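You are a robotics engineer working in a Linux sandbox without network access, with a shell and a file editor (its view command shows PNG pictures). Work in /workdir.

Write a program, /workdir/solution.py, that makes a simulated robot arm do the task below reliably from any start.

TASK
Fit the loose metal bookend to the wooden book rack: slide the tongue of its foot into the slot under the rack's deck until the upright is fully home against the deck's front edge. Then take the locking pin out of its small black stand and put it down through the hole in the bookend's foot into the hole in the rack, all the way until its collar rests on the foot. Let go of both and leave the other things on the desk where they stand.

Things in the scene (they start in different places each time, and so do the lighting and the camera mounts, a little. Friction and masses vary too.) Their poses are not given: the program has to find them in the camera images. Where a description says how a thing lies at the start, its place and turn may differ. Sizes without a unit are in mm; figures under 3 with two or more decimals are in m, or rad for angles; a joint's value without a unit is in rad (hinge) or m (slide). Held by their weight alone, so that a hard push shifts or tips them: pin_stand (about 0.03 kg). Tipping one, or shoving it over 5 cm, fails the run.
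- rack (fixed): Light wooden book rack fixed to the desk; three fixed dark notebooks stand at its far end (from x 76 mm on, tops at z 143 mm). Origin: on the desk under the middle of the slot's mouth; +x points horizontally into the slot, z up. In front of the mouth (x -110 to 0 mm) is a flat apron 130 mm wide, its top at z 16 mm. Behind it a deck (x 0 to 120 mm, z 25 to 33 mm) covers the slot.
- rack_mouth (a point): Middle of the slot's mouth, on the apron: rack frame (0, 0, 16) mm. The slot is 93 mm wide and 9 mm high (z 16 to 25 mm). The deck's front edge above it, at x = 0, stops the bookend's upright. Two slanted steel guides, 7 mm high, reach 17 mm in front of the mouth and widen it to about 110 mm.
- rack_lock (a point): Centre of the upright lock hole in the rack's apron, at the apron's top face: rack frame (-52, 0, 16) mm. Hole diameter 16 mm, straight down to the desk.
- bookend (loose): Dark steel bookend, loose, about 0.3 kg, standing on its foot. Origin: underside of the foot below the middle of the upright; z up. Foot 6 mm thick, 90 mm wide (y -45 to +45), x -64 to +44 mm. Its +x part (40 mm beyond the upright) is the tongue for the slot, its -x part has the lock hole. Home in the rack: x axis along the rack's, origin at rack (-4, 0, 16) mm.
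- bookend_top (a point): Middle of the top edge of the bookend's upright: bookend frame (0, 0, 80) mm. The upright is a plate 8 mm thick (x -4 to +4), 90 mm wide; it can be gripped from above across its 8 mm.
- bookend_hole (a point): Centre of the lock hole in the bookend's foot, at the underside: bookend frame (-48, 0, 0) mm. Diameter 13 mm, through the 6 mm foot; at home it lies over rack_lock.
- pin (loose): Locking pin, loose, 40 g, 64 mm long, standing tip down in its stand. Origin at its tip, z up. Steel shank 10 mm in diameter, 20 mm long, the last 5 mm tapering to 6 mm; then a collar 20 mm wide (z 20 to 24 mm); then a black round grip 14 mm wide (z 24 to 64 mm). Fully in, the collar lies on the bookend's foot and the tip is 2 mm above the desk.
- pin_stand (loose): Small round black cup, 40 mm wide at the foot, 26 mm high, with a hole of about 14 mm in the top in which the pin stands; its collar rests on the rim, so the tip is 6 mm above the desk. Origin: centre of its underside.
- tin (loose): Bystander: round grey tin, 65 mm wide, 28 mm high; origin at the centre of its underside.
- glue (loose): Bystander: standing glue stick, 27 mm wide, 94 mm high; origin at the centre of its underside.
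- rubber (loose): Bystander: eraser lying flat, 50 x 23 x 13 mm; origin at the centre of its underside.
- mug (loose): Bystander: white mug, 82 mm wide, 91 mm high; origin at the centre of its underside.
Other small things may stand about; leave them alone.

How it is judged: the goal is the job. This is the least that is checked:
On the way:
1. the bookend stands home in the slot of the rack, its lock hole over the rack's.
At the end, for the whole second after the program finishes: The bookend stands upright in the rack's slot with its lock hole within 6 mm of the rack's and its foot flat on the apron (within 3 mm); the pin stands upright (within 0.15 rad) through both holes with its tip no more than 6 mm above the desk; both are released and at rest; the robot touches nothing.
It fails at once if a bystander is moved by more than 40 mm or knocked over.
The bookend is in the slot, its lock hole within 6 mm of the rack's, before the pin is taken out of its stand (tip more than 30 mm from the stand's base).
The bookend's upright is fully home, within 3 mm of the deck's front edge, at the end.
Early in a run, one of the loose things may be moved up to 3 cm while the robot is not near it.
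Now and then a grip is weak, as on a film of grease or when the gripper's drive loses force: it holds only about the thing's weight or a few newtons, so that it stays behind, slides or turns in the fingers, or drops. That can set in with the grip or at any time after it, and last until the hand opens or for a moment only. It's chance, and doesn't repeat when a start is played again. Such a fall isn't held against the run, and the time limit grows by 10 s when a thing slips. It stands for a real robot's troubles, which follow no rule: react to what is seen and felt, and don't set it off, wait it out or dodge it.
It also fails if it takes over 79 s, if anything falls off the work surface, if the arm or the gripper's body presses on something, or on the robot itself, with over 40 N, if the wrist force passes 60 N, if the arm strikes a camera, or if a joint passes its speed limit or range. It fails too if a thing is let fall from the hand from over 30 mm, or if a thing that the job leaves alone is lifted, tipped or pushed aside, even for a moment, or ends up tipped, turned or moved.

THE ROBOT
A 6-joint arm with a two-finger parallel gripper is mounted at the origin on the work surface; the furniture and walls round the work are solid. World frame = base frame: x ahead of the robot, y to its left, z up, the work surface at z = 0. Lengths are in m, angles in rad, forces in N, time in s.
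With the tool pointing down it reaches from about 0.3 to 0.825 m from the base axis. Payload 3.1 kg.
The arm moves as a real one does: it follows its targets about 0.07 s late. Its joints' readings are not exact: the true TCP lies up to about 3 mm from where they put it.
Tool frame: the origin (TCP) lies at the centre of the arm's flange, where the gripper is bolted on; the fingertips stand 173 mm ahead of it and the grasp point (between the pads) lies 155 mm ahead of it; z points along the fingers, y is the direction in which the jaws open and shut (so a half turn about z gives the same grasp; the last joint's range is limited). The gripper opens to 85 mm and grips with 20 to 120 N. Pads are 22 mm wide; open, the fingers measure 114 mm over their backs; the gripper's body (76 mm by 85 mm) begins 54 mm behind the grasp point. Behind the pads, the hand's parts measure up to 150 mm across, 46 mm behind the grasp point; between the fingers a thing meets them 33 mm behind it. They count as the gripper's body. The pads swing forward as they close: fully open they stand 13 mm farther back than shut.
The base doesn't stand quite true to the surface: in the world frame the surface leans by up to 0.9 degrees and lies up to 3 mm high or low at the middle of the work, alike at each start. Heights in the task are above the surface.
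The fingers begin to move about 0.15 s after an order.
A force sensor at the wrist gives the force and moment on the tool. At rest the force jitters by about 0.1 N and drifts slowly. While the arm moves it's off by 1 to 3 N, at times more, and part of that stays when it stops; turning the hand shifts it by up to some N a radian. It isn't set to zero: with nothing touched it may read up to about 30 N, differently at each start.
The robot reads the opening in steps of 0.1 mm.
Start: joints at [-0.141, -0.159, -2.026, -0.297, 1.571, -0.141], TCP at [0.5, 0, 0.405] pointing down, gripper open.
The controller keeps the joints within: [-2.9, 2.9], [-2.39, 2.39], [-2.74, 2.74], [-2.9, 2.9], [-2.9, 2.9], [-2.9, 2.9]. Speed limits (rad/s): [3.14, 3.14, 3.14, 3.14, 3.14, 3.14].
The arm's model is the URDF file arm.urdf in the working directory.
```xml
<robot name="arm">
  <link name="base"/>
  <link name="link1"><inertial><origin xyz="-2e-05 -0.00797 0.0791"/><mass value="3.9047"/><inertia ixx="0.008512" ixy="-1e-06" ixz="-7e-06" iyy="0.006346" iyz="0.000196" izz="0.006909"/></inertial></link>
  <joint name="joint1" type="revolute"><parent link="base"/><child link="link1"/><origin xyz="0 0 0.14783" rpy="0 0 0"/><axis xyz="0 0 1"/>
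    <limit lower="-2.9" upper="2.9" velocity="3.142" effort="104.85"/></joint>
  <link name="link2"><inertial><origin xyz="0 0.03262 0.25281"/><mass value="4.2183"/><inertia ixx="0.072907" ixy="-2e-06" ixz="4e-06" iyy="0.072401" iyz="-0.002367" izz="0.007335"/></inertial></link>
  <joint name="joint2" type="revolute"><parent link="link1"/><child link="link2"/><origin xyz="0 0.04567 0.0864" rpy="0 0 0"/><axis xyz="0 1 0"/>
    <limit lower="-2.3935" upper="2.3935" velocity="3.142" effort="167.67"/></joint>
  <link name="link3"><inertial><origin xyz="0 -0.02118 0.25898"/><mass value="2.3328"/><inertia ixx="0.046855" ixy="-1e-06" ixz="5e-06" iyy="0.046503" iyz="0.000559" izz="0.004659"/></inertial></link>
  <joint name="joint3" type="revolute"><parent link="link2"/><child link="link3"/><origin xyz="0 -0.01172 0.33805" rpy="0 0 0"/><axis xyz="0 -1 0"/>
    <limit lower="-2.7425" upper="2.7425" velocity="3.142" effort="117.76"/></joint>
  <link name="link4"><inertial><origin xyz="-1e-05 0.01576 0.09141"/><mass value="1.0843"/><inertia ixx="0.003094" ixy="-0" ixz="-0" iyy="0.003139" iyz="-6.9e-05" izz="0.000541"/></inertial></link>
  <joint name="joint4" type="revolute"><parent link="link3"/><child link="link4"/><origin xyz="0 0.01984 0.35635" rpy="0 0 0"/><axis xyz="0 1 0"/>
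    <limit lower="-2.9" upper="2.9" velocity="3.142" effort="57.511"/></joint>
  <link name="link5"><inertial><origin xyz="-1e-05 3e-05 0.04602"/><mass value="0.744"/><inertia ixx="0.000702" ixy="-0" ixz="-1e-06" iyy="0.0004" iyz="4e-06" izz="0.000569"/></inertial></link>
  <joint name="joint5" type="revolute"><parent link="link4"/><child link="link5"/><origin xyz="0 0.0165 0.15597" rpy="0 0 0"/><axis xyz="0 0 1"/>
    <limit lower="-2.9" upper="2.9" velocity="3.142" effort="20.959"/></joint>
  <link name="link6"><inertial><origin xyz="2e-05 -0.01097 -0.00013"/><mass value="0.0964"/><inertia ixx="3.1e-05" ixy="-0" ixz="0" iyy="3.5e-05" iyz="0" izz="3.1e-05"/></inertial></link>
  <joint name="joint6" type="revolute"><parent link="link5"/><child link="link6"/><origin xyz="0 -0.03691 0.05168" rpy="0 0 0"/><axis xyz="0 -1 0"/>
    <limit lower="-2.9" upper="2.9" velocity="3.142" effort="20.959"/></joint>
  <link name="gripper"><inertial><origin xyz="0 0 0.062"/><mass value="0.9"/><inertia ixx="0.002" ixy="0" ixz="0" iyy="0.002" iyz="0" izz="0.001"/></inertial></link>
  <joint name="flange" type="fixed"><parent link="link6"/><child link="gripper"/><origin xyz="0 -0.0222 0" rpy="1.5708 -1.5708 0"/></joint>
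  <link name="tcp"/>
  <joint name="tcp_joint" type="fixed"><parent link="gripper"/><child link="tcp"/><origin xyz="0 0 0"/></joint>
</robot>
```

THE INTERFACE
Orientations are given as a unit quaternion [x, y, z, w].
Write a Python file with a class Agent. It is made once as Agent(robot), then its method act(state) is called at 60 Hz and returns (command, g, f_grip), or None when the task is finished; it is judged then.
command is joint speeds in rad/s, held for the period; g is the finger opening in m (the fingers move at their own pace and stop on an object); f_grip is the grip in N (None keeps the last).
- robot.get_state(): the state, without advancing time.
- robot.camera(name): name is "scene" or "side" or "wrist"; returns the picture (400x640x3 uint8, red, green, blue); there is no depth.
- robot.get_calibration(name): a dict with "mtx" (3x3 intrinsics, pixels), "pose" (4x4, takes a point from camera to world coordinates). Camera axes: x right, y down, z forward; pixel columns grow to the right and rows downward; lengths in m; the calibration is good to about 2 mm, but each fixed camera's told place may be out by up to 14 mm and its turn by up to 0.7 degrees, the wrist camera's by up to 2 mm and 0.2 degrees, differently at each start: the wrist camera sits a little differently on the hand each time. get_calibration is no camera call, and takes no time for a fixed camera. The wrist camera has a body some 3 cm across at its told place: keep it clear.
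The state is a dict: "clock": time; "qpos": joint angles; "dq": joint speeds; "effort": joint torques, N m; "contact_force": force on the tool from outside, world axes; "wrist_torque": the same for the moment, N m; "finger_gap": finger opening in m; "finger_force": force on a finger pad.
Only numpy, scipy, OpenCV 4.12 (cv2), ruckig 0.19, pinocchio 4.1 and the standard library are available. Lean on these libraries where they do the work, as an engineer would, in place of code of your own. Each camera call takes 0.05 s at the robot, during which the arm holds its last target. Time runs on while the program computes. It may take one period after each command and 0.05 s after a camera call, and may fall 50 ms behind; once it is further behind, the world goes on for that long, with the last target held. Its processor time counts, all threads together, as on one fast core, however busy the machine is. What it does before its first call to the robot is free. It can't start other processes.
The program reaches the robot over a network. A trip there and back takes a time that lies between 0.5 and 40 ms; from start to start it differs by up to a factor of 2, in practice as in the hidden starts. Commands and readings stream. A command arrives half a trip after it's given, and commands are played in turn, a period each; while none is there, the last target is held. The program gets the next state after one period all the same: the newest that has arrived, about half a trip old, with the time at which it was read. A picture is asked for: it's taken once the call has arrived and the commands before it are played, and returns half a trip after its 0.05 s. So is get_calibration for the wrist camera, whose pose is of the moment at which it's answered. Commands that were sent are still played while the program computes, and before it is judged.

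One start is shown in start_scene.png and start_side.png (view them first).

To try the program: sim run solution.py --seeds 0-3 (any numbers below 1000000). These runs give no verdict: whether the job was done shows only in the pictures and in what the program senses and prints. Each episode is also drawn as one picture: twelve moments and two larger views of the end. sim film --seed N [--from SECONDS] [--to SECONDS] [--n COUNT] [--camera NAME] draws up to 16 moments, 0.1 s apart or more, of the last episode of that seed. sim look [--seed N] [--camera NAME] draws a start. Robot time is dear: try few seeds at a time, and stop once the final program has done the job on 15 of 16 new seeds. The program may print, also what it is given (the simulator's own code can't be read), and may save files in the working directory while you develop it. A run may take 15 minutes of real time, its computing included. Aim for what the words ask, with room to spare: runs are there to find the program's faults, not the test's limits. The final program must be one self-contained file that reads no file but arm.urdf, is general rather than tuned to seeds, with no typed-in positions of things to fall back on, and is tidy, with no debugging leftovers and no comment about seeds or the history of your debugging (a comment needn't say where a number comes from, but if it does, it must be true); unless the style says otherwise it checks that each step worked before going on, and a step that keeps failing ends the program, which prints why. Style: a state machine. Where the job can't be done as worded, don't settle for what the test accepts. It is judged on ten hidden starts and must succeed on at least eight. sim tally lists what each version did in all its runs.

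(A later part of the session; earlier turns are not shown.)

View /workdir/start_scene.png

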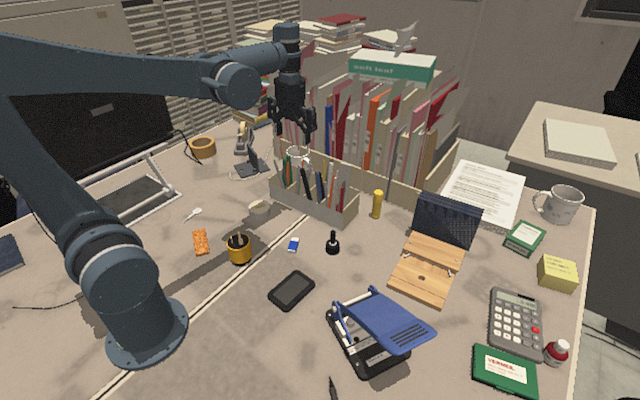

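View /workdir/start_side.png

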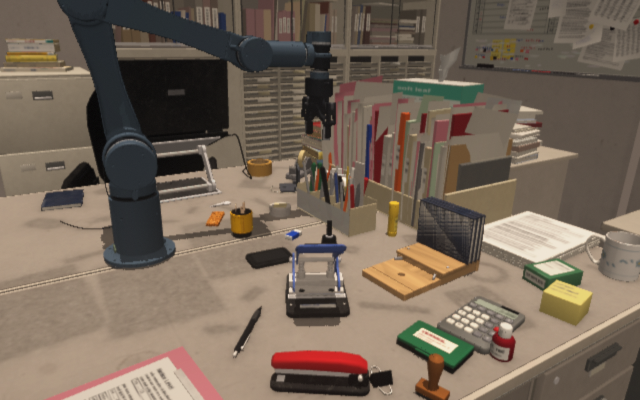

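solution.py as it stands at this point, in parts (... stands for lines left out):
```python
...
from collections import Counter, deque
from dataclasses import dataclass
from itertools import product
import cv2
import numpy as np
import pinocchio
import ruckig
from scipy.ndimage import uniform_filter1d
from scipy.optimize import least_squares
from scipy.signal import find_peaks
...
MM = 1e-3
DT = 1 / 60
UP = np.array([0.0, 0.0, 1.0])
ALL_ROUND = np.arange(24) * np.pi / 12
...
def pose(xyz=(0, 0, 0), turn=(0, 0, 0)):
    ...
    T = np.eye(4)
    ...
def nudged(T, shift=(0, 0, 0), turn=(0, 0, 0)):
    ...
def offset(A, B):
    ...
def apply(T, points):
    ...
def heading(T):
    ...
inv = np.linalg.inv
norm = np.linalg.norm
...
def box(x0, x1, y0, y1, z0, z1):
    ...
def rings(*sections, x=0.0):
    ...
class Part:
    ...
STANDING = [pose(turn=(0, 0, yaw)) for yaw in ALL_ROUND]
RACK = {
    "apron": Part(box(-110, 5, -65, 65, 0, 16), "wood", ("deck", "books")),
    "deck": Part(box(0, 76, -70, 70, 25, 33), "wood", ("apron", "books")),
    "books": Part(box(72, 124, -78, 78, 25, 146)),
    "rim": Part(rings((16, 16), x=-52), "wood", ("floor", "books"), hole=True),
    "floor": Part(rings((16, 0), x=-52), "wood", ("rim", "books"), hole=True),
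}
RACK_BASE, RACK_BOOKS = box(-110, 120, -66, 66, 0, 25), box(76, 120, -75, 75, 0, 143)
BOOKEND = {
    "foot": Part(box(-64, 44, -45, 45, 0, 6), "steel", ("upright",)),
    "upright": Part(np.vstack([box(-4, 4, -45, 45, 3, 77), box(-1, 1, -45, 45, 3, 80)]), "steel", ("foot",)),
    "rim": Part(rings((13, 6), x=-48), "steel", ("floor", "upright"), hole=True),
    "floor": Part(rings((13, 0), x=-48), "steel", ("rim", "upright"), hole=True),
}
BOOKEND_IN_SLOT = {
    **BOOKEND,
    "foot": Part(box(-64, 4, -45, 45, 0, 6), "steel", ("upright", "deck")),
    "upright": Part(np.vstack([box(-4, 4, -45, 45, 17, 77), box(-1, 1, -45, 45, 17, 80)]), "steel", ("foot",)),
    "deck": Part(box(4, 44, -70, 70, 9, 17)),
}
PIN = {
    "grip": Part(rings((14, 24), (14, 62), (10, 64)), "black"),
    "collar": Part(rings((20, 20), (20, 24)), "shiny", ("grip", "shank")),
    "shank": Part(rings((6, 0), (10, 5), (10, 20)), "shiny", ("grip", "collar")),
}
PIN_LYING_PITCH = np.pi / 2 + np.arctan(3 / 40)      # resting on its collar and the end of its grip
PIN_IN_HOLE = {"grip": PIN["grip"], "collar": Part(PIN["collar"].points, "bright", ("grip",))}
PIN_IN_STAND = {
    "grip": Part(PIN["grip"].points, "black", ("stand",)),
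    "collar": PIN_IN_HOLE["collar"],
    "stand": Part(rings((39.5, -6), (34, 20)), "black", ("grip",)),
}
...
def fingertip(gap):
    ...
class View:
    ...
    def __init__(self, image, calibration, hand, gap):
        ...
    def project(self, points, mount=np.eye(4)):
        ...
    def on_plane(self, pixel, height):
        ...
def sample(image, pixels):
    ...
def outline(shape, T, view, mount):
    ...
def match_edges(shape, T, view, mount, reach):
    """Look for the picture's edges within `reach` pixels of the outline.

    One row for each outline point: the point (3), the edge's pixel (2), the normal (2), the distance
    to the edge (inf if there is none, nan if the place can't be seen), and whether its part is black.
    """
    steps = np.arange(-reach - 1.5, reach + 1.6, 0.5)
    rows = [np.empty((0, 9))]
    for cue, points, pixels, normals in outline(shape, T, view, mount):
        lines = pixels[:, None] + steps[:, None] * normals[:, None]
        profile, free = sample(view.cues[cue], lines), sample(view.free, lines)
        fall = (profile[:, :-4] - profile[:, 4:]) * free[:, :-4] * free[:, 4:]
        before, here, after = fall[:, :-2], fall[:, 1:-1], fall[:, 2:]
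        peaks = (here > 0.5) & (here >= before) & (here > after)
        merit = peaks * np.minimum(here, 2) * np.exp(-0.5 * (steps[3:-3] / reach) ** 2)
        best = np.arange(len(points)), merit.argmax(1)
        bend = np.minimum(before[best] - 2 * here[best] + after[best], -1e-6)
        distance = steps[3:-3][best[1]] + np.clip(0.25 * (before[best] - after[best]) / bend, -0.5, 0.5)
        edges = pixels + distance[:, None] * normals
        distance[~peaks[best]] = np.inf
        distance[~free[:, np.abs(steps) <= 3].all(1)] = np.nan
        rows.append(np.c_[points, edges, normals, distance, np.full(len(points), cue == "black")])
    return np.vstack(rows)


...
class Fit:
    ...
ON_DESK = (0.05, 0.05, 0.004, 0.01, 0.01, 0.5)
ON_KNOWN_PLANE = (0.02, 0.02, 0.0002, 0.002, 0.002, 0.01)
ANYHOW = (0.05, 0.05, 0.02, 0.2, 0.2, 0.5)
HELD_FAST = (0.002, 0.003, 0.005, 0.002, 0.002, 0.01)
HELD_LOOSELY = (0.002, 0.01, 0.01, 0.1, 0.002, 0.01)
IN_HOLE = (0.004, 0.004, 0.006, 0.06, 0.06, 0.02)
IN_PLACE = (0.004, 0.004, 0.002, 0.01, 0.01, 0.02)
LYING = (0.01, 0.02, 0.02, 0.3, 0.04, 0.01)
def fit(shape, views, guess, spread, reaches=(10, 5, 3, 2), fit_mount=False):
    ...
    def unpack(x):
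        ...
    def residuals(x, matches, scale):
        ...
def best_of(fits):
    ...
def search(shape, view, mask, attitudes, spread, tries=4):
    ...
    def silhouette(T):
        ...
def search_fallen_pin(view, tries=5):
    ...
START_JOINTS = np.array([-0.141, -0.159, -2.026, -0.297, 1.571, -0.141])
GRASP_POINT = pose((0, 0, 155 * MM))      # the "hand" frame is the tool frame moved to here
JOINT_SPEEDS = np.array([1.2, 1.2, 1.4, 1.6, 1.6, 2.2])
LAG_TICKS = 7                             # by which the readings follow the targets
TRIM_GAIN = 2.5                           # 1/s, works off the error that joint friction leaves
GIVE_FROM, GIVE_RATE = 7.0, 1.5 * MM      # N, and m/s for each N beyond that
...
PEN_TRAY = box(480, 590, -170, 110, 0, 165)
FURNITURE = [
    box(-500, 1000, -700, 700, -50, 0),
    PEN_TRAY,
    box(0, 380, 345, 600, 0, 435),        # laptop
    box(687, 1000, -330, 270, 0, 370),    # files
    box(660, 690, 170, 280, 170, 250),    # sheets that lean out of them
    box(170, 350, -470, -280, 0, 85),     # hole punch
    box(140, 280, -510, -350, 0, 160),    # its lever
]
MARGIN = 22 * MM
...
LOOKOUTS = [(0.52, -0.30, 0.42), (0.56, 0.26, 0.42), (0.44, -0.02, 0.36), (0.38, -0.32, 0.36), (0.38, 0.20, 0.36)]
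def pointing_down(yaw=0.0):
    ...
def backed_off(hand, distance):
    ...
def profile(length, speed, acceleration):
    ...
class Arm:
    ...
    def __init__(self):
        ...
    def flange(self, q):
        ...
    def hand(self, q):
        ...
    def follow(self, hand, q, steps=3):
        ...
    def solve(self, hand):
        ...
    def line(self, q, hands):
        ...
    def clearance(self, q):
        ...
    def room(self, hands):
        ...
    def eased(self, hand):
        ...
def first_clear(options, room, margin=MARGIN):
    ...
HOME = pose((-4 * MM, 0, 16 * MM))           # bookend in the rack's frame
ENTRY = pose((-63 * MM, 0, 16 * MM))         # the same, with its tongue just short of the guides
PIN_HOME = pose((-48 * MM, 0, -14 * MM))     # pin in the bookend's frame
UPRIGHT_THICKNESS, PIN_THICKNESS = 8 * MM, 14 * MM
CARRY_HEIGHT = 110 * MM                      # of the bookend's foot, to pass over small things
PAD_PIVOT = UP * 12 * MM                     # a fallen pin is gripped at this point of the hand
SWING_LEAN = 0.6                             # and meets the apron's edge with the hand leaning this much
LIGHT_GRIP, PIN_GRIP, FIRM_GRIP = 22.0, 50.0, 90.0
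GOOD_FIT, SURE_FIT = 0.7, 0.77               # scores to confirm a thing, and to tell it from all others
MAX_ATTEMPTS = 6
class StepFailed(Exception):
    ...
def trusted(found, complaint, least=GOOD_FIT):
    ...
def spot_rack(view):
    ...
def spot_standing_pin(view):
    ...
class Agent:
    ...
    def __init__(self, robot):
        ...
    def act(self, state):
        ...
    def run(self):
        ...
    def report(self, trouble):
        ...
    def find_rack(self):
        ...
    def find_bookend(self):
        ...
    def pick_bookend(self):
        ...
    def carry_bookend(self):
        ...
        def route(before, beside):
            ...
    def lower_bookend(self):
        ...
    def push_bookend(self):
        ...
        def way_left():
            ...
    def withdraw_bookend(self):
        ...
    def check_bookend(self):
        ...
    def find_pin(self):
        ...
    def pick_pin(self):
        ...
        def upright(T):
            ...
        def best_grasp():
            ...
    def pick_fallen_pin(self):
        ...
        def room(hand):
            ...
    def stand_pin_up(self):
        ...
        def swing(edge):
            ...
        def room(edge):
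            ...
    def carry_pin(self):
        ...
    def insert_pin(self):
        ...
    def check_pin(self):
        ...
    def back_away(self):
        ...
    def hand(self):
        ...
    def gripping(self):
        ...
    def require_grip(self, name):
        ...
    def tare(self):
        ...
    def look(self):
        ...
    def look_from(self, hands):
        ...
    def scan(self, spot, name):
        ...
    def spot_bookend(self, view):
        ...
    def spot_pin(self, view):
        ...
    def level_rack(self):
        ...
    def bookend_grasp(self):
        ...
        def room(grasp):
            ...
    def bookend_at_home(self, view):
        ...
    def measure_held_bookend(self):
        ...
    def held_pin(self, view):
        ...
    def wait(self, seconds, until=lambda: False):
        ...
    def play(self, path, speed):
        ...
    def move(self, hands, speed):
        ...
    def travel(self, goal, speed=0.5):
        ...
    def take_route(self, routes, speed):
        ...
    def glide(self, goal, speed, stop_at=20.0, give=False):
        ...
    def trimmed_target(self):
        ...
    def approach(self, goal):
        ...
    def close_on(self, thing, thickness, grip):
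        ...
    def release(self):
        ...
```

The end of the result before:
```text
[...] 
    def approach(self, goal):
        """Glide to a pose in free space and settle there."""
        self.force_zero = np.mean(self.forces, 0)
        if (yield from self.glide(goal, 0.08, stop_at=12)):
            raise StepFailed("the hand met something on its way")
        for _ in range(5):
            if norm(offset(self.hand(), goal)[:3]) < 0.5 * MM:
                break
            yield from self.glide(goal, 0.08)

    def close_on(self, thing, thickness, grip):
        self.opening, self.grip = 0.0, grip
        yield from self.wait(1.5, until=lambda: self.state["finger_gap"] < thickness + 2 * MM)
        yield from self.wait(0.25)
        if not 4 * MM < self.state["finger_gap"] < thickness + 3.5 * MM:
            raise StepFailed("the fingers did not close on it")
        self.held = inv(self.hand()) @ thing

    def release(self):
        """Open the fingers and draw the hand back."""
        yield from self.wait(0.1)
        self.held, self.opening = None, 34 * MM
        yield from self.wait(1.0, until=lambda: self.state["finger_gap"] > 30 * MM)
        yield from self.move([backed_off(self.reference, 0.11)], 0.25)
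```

```bash
cd /workdir; sed -i 's/profile, free = sample/level, free = sample/; s/(profile\[:, :-4\] - profile\[:, 4:\])/(level[:, :-4] - level[:, 4:])/' solution.py; sim run solution.py --seeds 1000-1007 | tee fin1.txt | sed 's/peaks.*limit)://'
```

```text
seed 1000: ran (41.29 s, 0.62 s of it while the program computed)
   {'wrist_N': 21.98, 'joint_speed': 0.7}
  printed:
    Done: the bookend is home and the pin is in.
seed 1001: ran (42.1 s, 0.66 s of it while the program computed)
   {'wrist_N': 15.21, 'joint_speed': 0.7}
  printed:
    Done: the bookend is home and the pin is in.
seed 1002: ran (42.21 s, 0.68 s of it while the program computed)
   {'wrist_N': 17.36, 'joint_speed': 0.7}
  printed:
    Done: the bookend is home and the pin is in.
seed 1003: ran (42.9 s, 0.83 s of it while the program computed)
   {'wrist_N': 14.61, 'joint_speed': 0.7}
  printed:
    Done: the bookend is home and the pin is in.
seed 1004: ran (48.74 s, 0.97 s of it while the program computed)
   {'wrist_N': 20.39, 'joint_speed': 0.7}
  printed:
    30.8 s: carry_pin failed: the pin slipped out of the fingers
    Done: the bookend is home and the pin is in.
seed 1005: ran (41.44 s, 0.98 s of it while the program computed)
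   {'wrist_N': 15.29, 'joint_speed': 0.7}
  printed:
    Done: the bookend is home and the pin is in.
seed 1006: ran (40.5 s, 0.76 s of it while the program computed)
   {'wrist_N': 23.44, 'joint_speed': 0.7}
  printed:
    Done: the bookend is home and the pin is in.
seed 1007: ran (41.67 s, 0.73 s of it while the program computed)
   {'wrist_N': 20.48, 'joint_speed': 0.7}
  printed:
    Done: the bookend is home and the pin is in.
seed 1000 drawn, picture: /workdir/pics/film_51_1000.png
seed 1001 drawn, picture: /workdir/pics/film_51_1001.png
seed 1002 drawn, picture: /workdir/pics/film_51_1002.png
seed 1003 drawn, picture: /workdir/pics/film_51_1003.png
seed 1004 drawn, picture: /workdir/pics/film_51_1004.png
seed 1005 drawn, picture: /workdir/pics/film_51_1005.png
seed 1006 drawn, picture: /workdir/pics/film_51_1006.png
seed 1007 drawn, picture: /workdir/pics/film_51_1007.png
8 run
```

```bash
cd /workdir; sim run solution.py --seeds 1008-1015 | tee fin2.txt | sed 's/peaks.*limit)://' | grep -v -e drawn -e printed; python -c "
import cv2,glob,numpy as np,dbg
fs=[glob.glob(f'pics/film_*_{s}.png')[0] for s in range(1000,1016)];I=[cv2.imread(f) for f in fs]
dbg.sheet([cv2.resize(i[675:,:600],(480,364)) for i in I],'z.png')
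dbg.sheet([cv2.resize(i[y+60:y+200,x+60:x+300],None,fx=2,fy=2,interpolation=cv2.INTER_CUBIC) for i in I for x,y in ((0,0),(900,450))],'z2.png')"
```

View /workdir/z.png

View /workdir/z2.png

```text
seed 1008: ran (41.28 s, 0.78 s of it while the program computed)
   {'wrist_N': 15.86, 'joint_speed': 0.7}
    Done: the bookend is home and the pin is in.
seed 1009: ran (40.66 s, 0.65 s of it while the program computed)
   {'wrist_N': 21.08, 'joint_speed': 0.7}
    Done: the bookend is home and the pin is in.
seed 1010: ran (40.37 s, 1.12 s of it while the program computed)
   {'wrist_N': 19.35, 'joint_speed': 0.7}
    Done: the bookend is home and the pin is in.
seed 1011: ran (39.74 s, 0.83 s of it while the program computed)
   {'wrist_N': 21.13, 'joint_speed': 0.7}
    Done: the bookend is home and the pin is in.
seed 1012: ran (41.77 s, 0.77 s of it while the program computed)
   {'wrist_N': 14.78, 'joint_speed': 0.7}
    Done: the bookend is home and the pin is in.
seed 1013: ran (41.28 s, 0.86 s of it while the program computed)
   {'wrist_N': 19.17, 'joint_speed': 0.7}
    Done: the bookend is home and the pin is in.
seed 1014: ran (39.27 s, 0.72 s of it while the program computed)
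   {'wrist_N': 14.7, 'joint_speed': 0.7}
    Done: the bookend is home and the pin is in.
seed 1015: ran (41.49 s, 0.95 s of it while the program computed)
   {'wrist_N': 21.01, 'joint_speed': 0.7}
    Done: the bookend is home and the pin is in.
8 run
```

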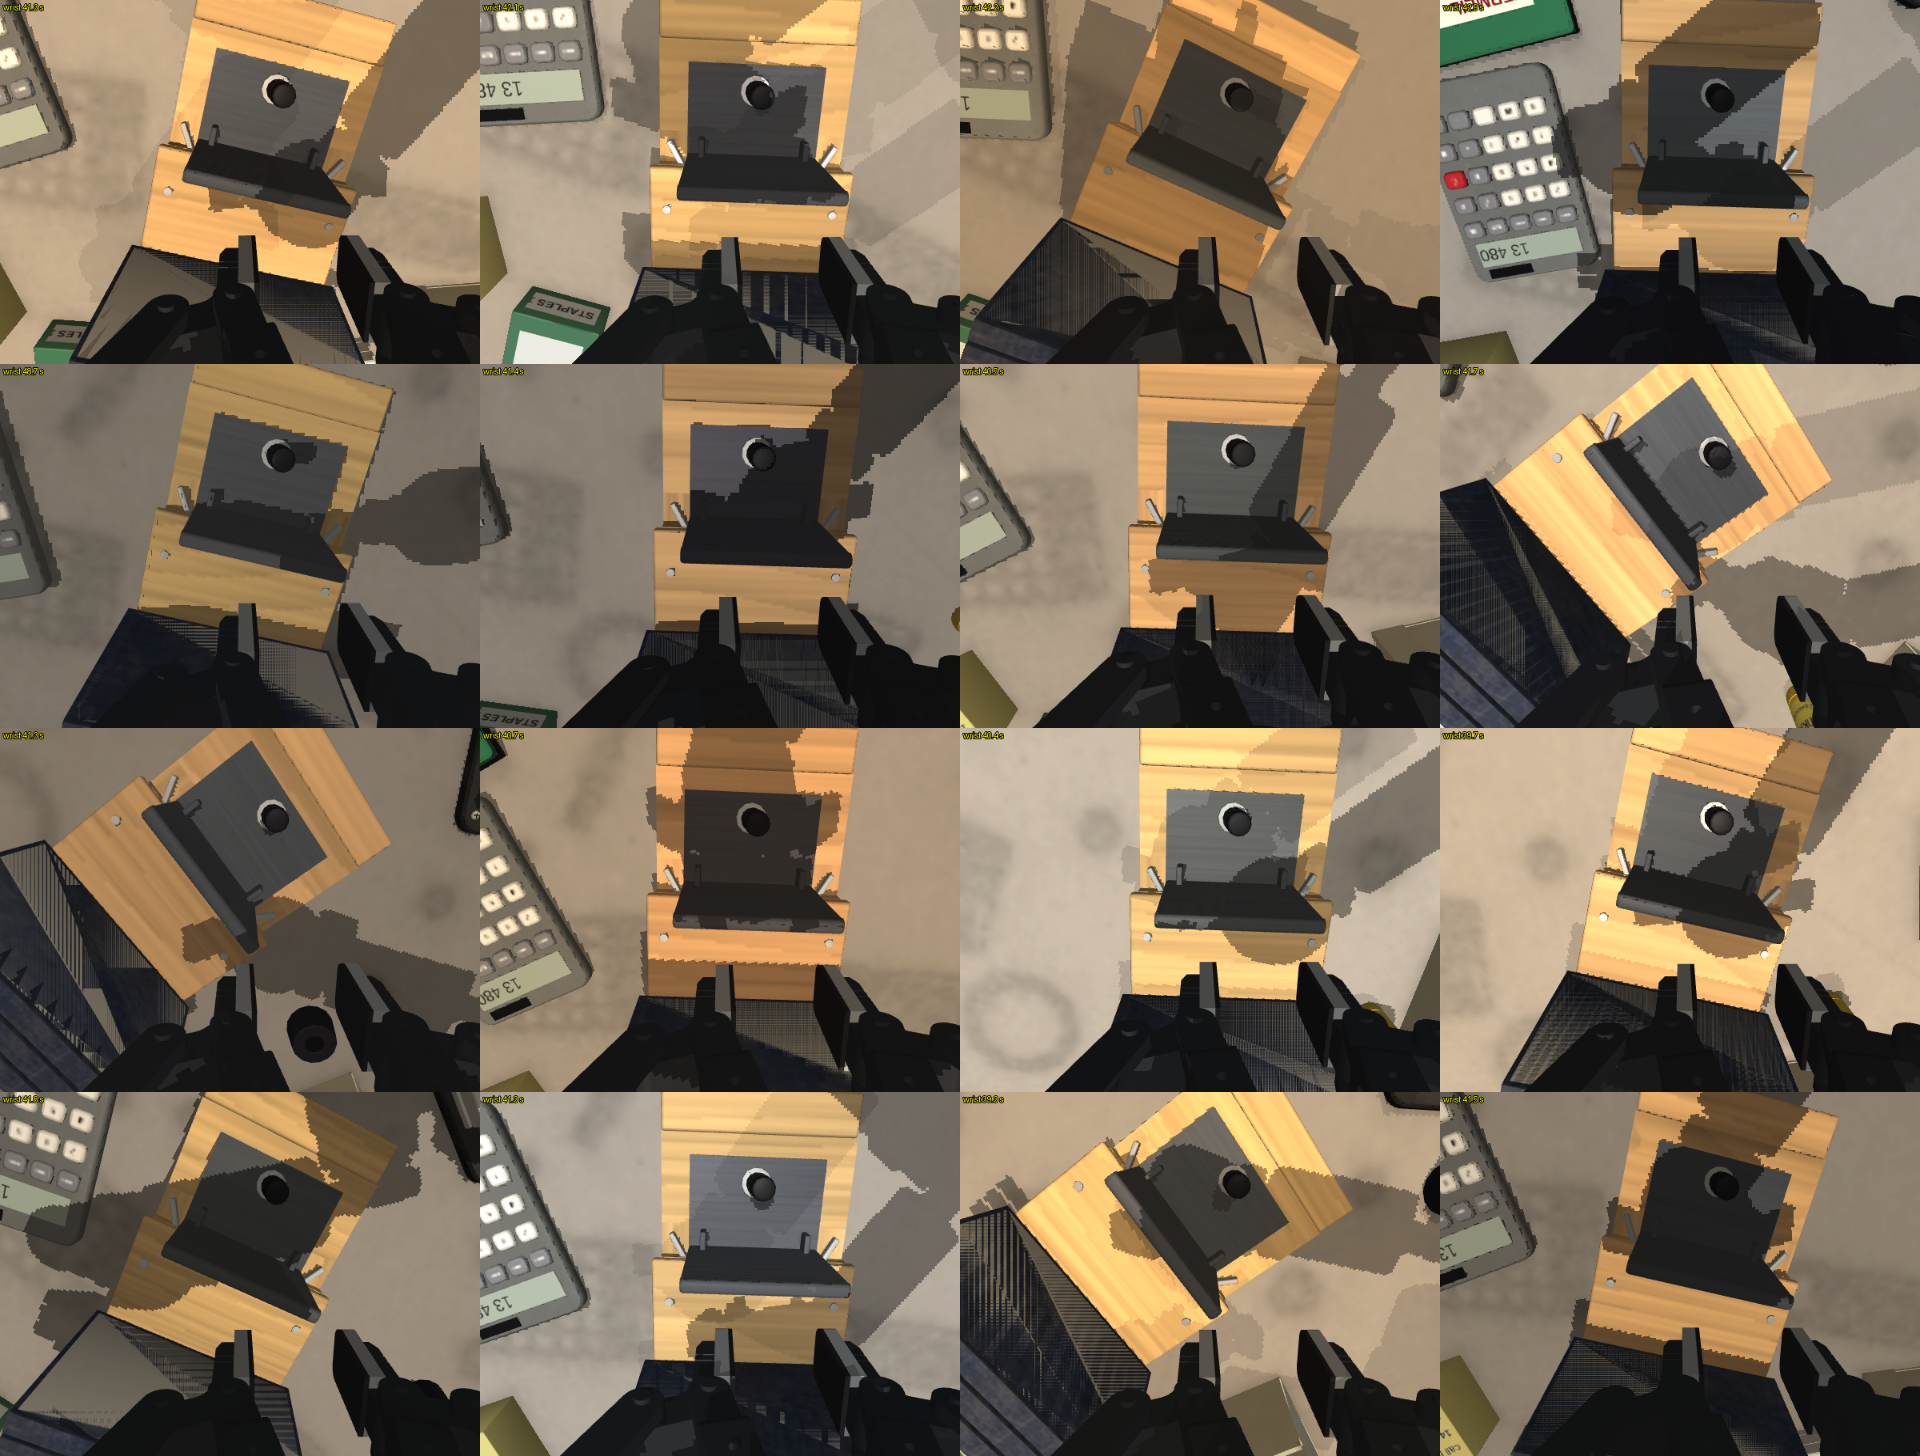

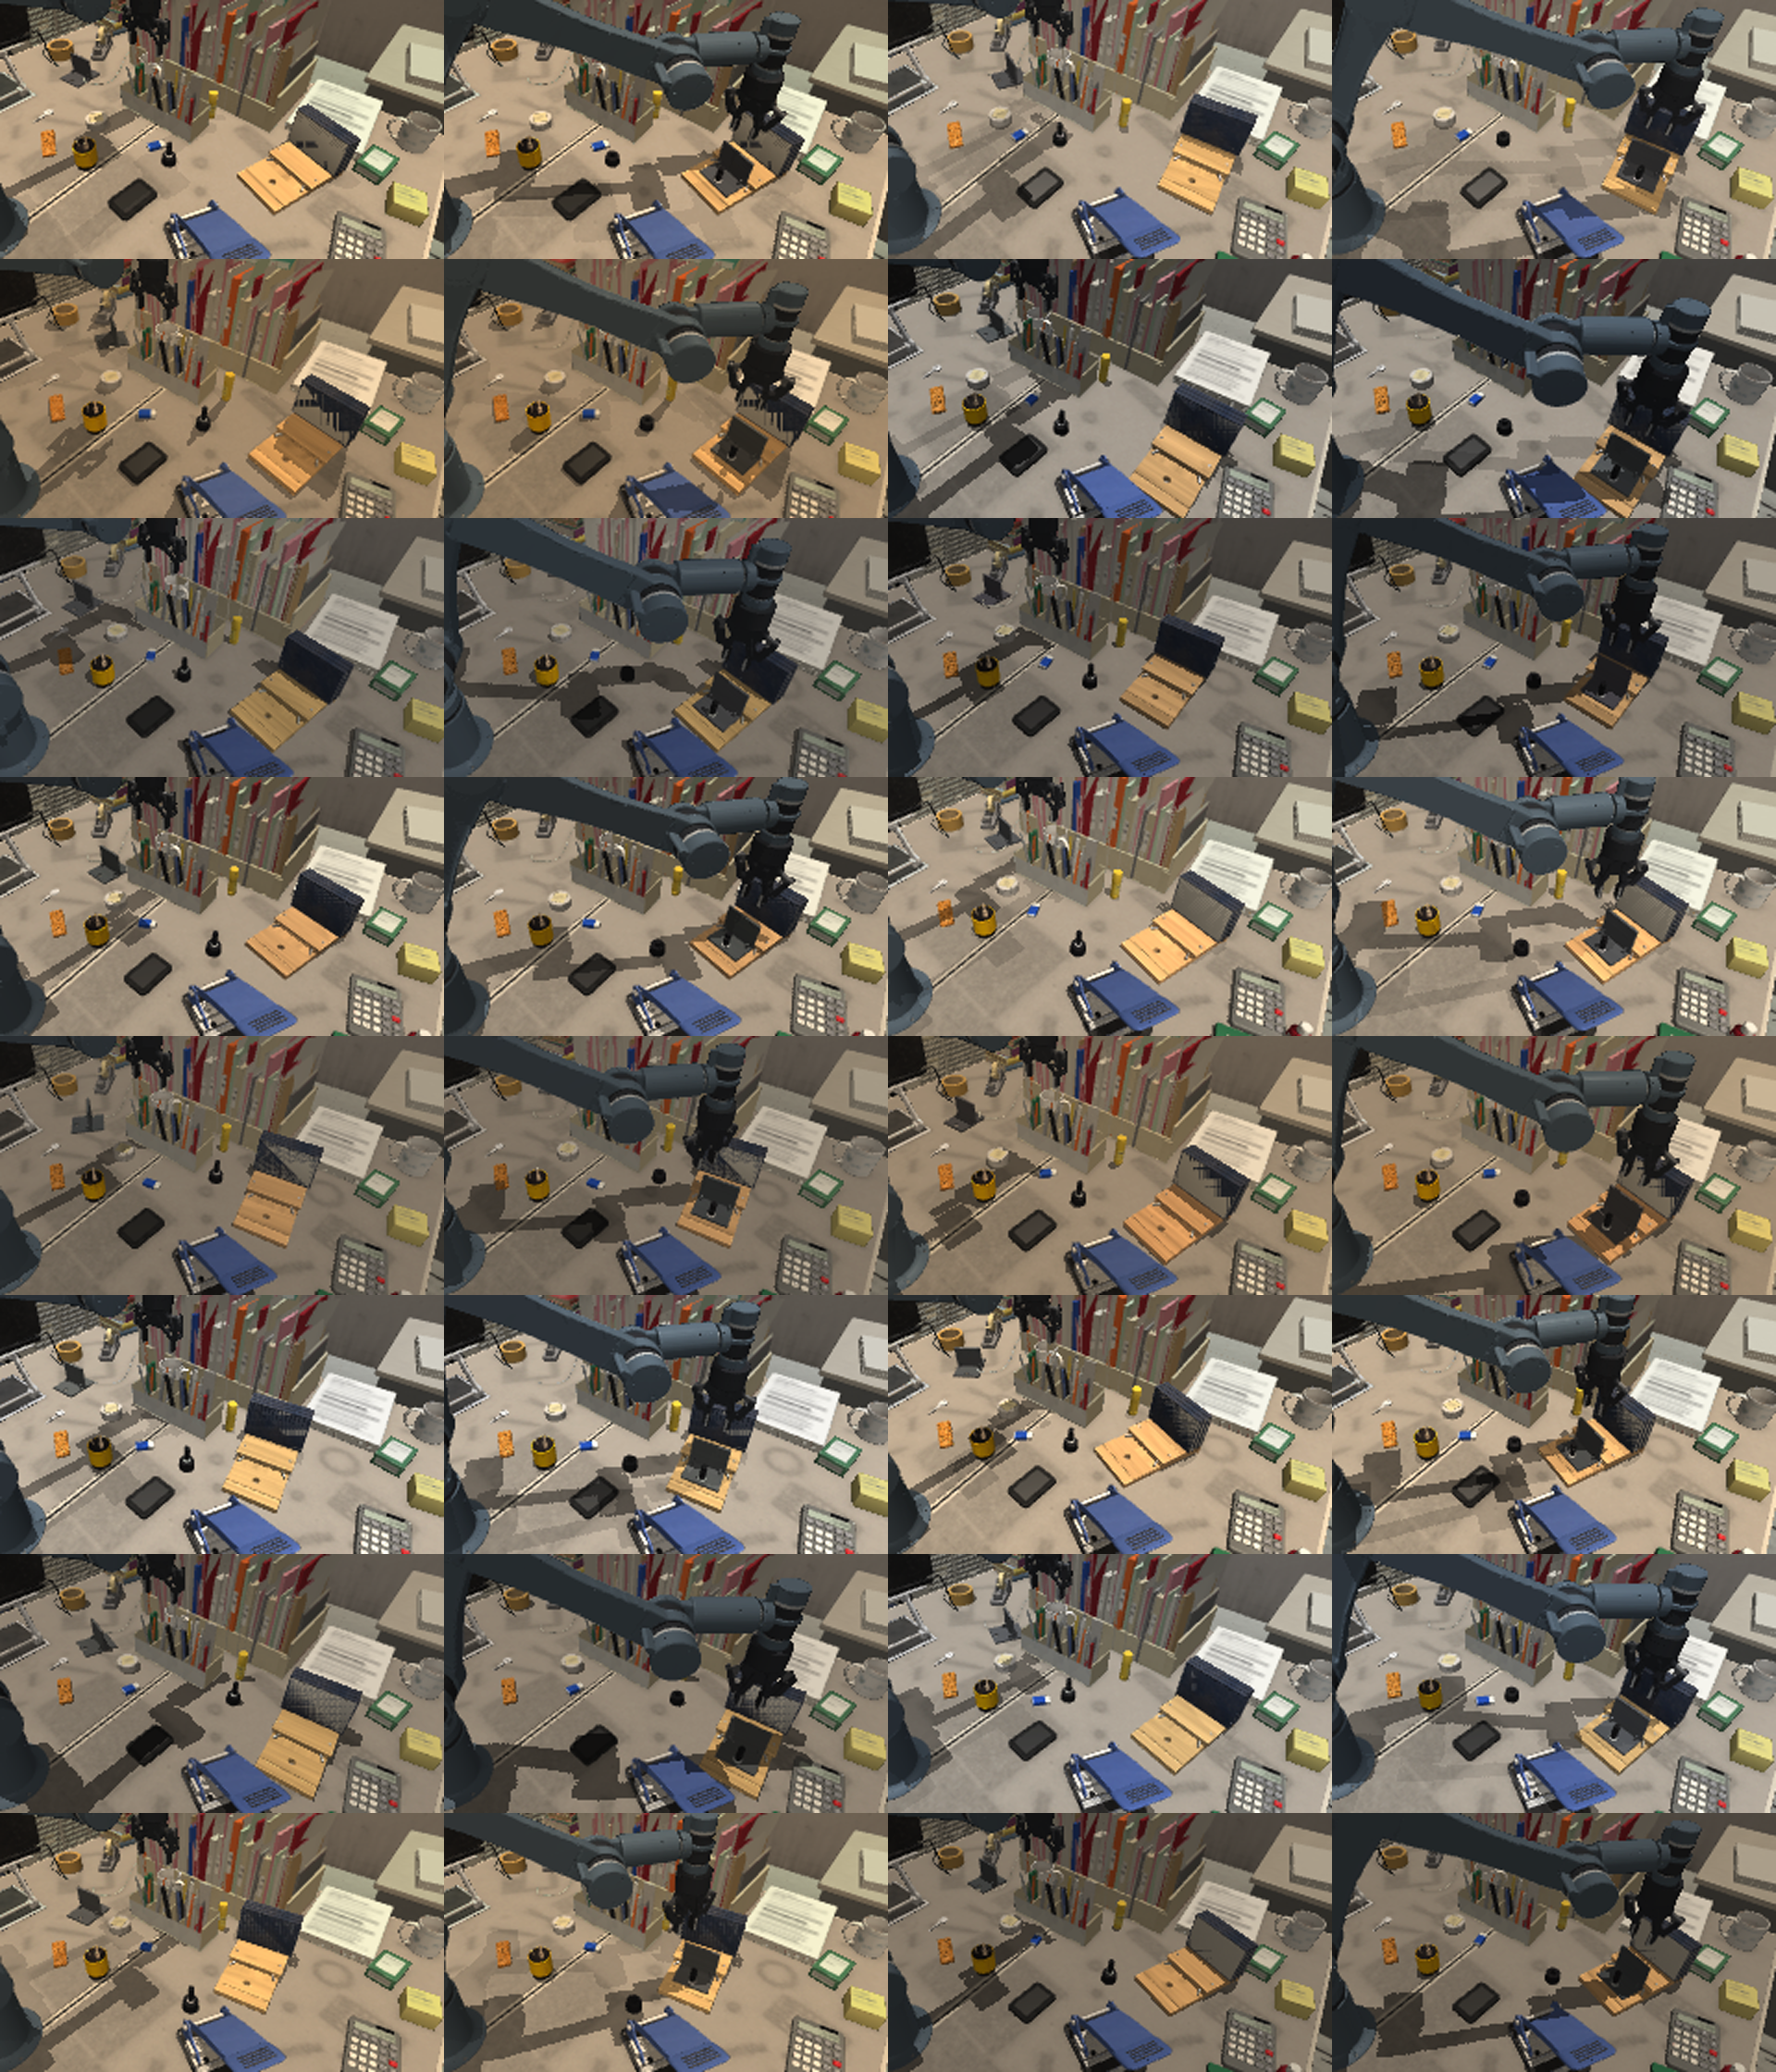

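```bash
cd /workdir; sim tally | cut -c1-170 | tail -40; mkdir -p dev; mv t*.py probe*.py v_*.py vis.py dbg.py ed.py dev.py inj.* *.sh *.txt z*.png d dev/; rm -rf __pycache__; grep -n -i -E "seed|log\(\"|pickle|open\(" solution.py; ls
```

```text
versions 1-8: 25 runs
version 9, dev.py: 1 runs, on seeds 15; peak wrist force 17 N, highest fall 95 mm, largest shift of a thing to be left alone 1 mm
version 10, dev.py: 1 runs, on seeds 16; peak wrist force 21 N, highest fall 63 mm, largest shift of a thing to be left alone 1 mm
version 11, dev.py: 8 runs, on seeds 20-27; peak wrist force 22 N, highest fall 0 mm, largest shift of a thing to be left alone 2 mm
version 12, dev.py: 1 runs, on seeds 16; peak wrist force 21 N, highest fall 54 mm, largest shift of a thing to be left alone 1 mm
version 13, dev.py: 1 runs, on seeds 16; peak wrist force 25 N, highest fall 54 mm, largest shift of a thing to be left alone 1 mm
version 14, dev.py: 1 runs, on seeds 16; peak wrist force 22 N, highest fall 54 mm, largest shift of a thing to be left alone 1 mm
version 15, dev.py: 1 runs, on seeds 17; peak wrist force 29 N, highest fall 54 mm, largest shift of a thing to be left alone 1 mm
version 16, dev.py: 1 runs, on seeds 18; peak wrist force 34 N, highest fall 55 mm, largest shift of a thing to be left alone 1 mm
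version 17, dev.py: 1 runs, on seeds 19; peak wrist force 22 N, highest fall 55 mm, largest shift of a thing to be left alone 1 mm
version 18, dev.py: 1 runs, on seeds 17; peak wrist force 14 N, highest fall 40 mm, largest shift of a thing to be left alone 1 mm
version 19, dev.py: 1 runs, on seeds 18; peak wrist force 27 N, highest fall 37 mm, largest shift of a thing to be left alone 1 mm
version 20, solution.py as it stands: 16 runs, on seeds 1000-1015; peak wrist force 23 N, highest fall 1 mm, largest shift of a thing to be left alone 2 mm
arm.urdf
dev
pics
solution.py
start_scene.png
start_side.png
mv: cannot stat 'inj.sh': No such file or directory
```

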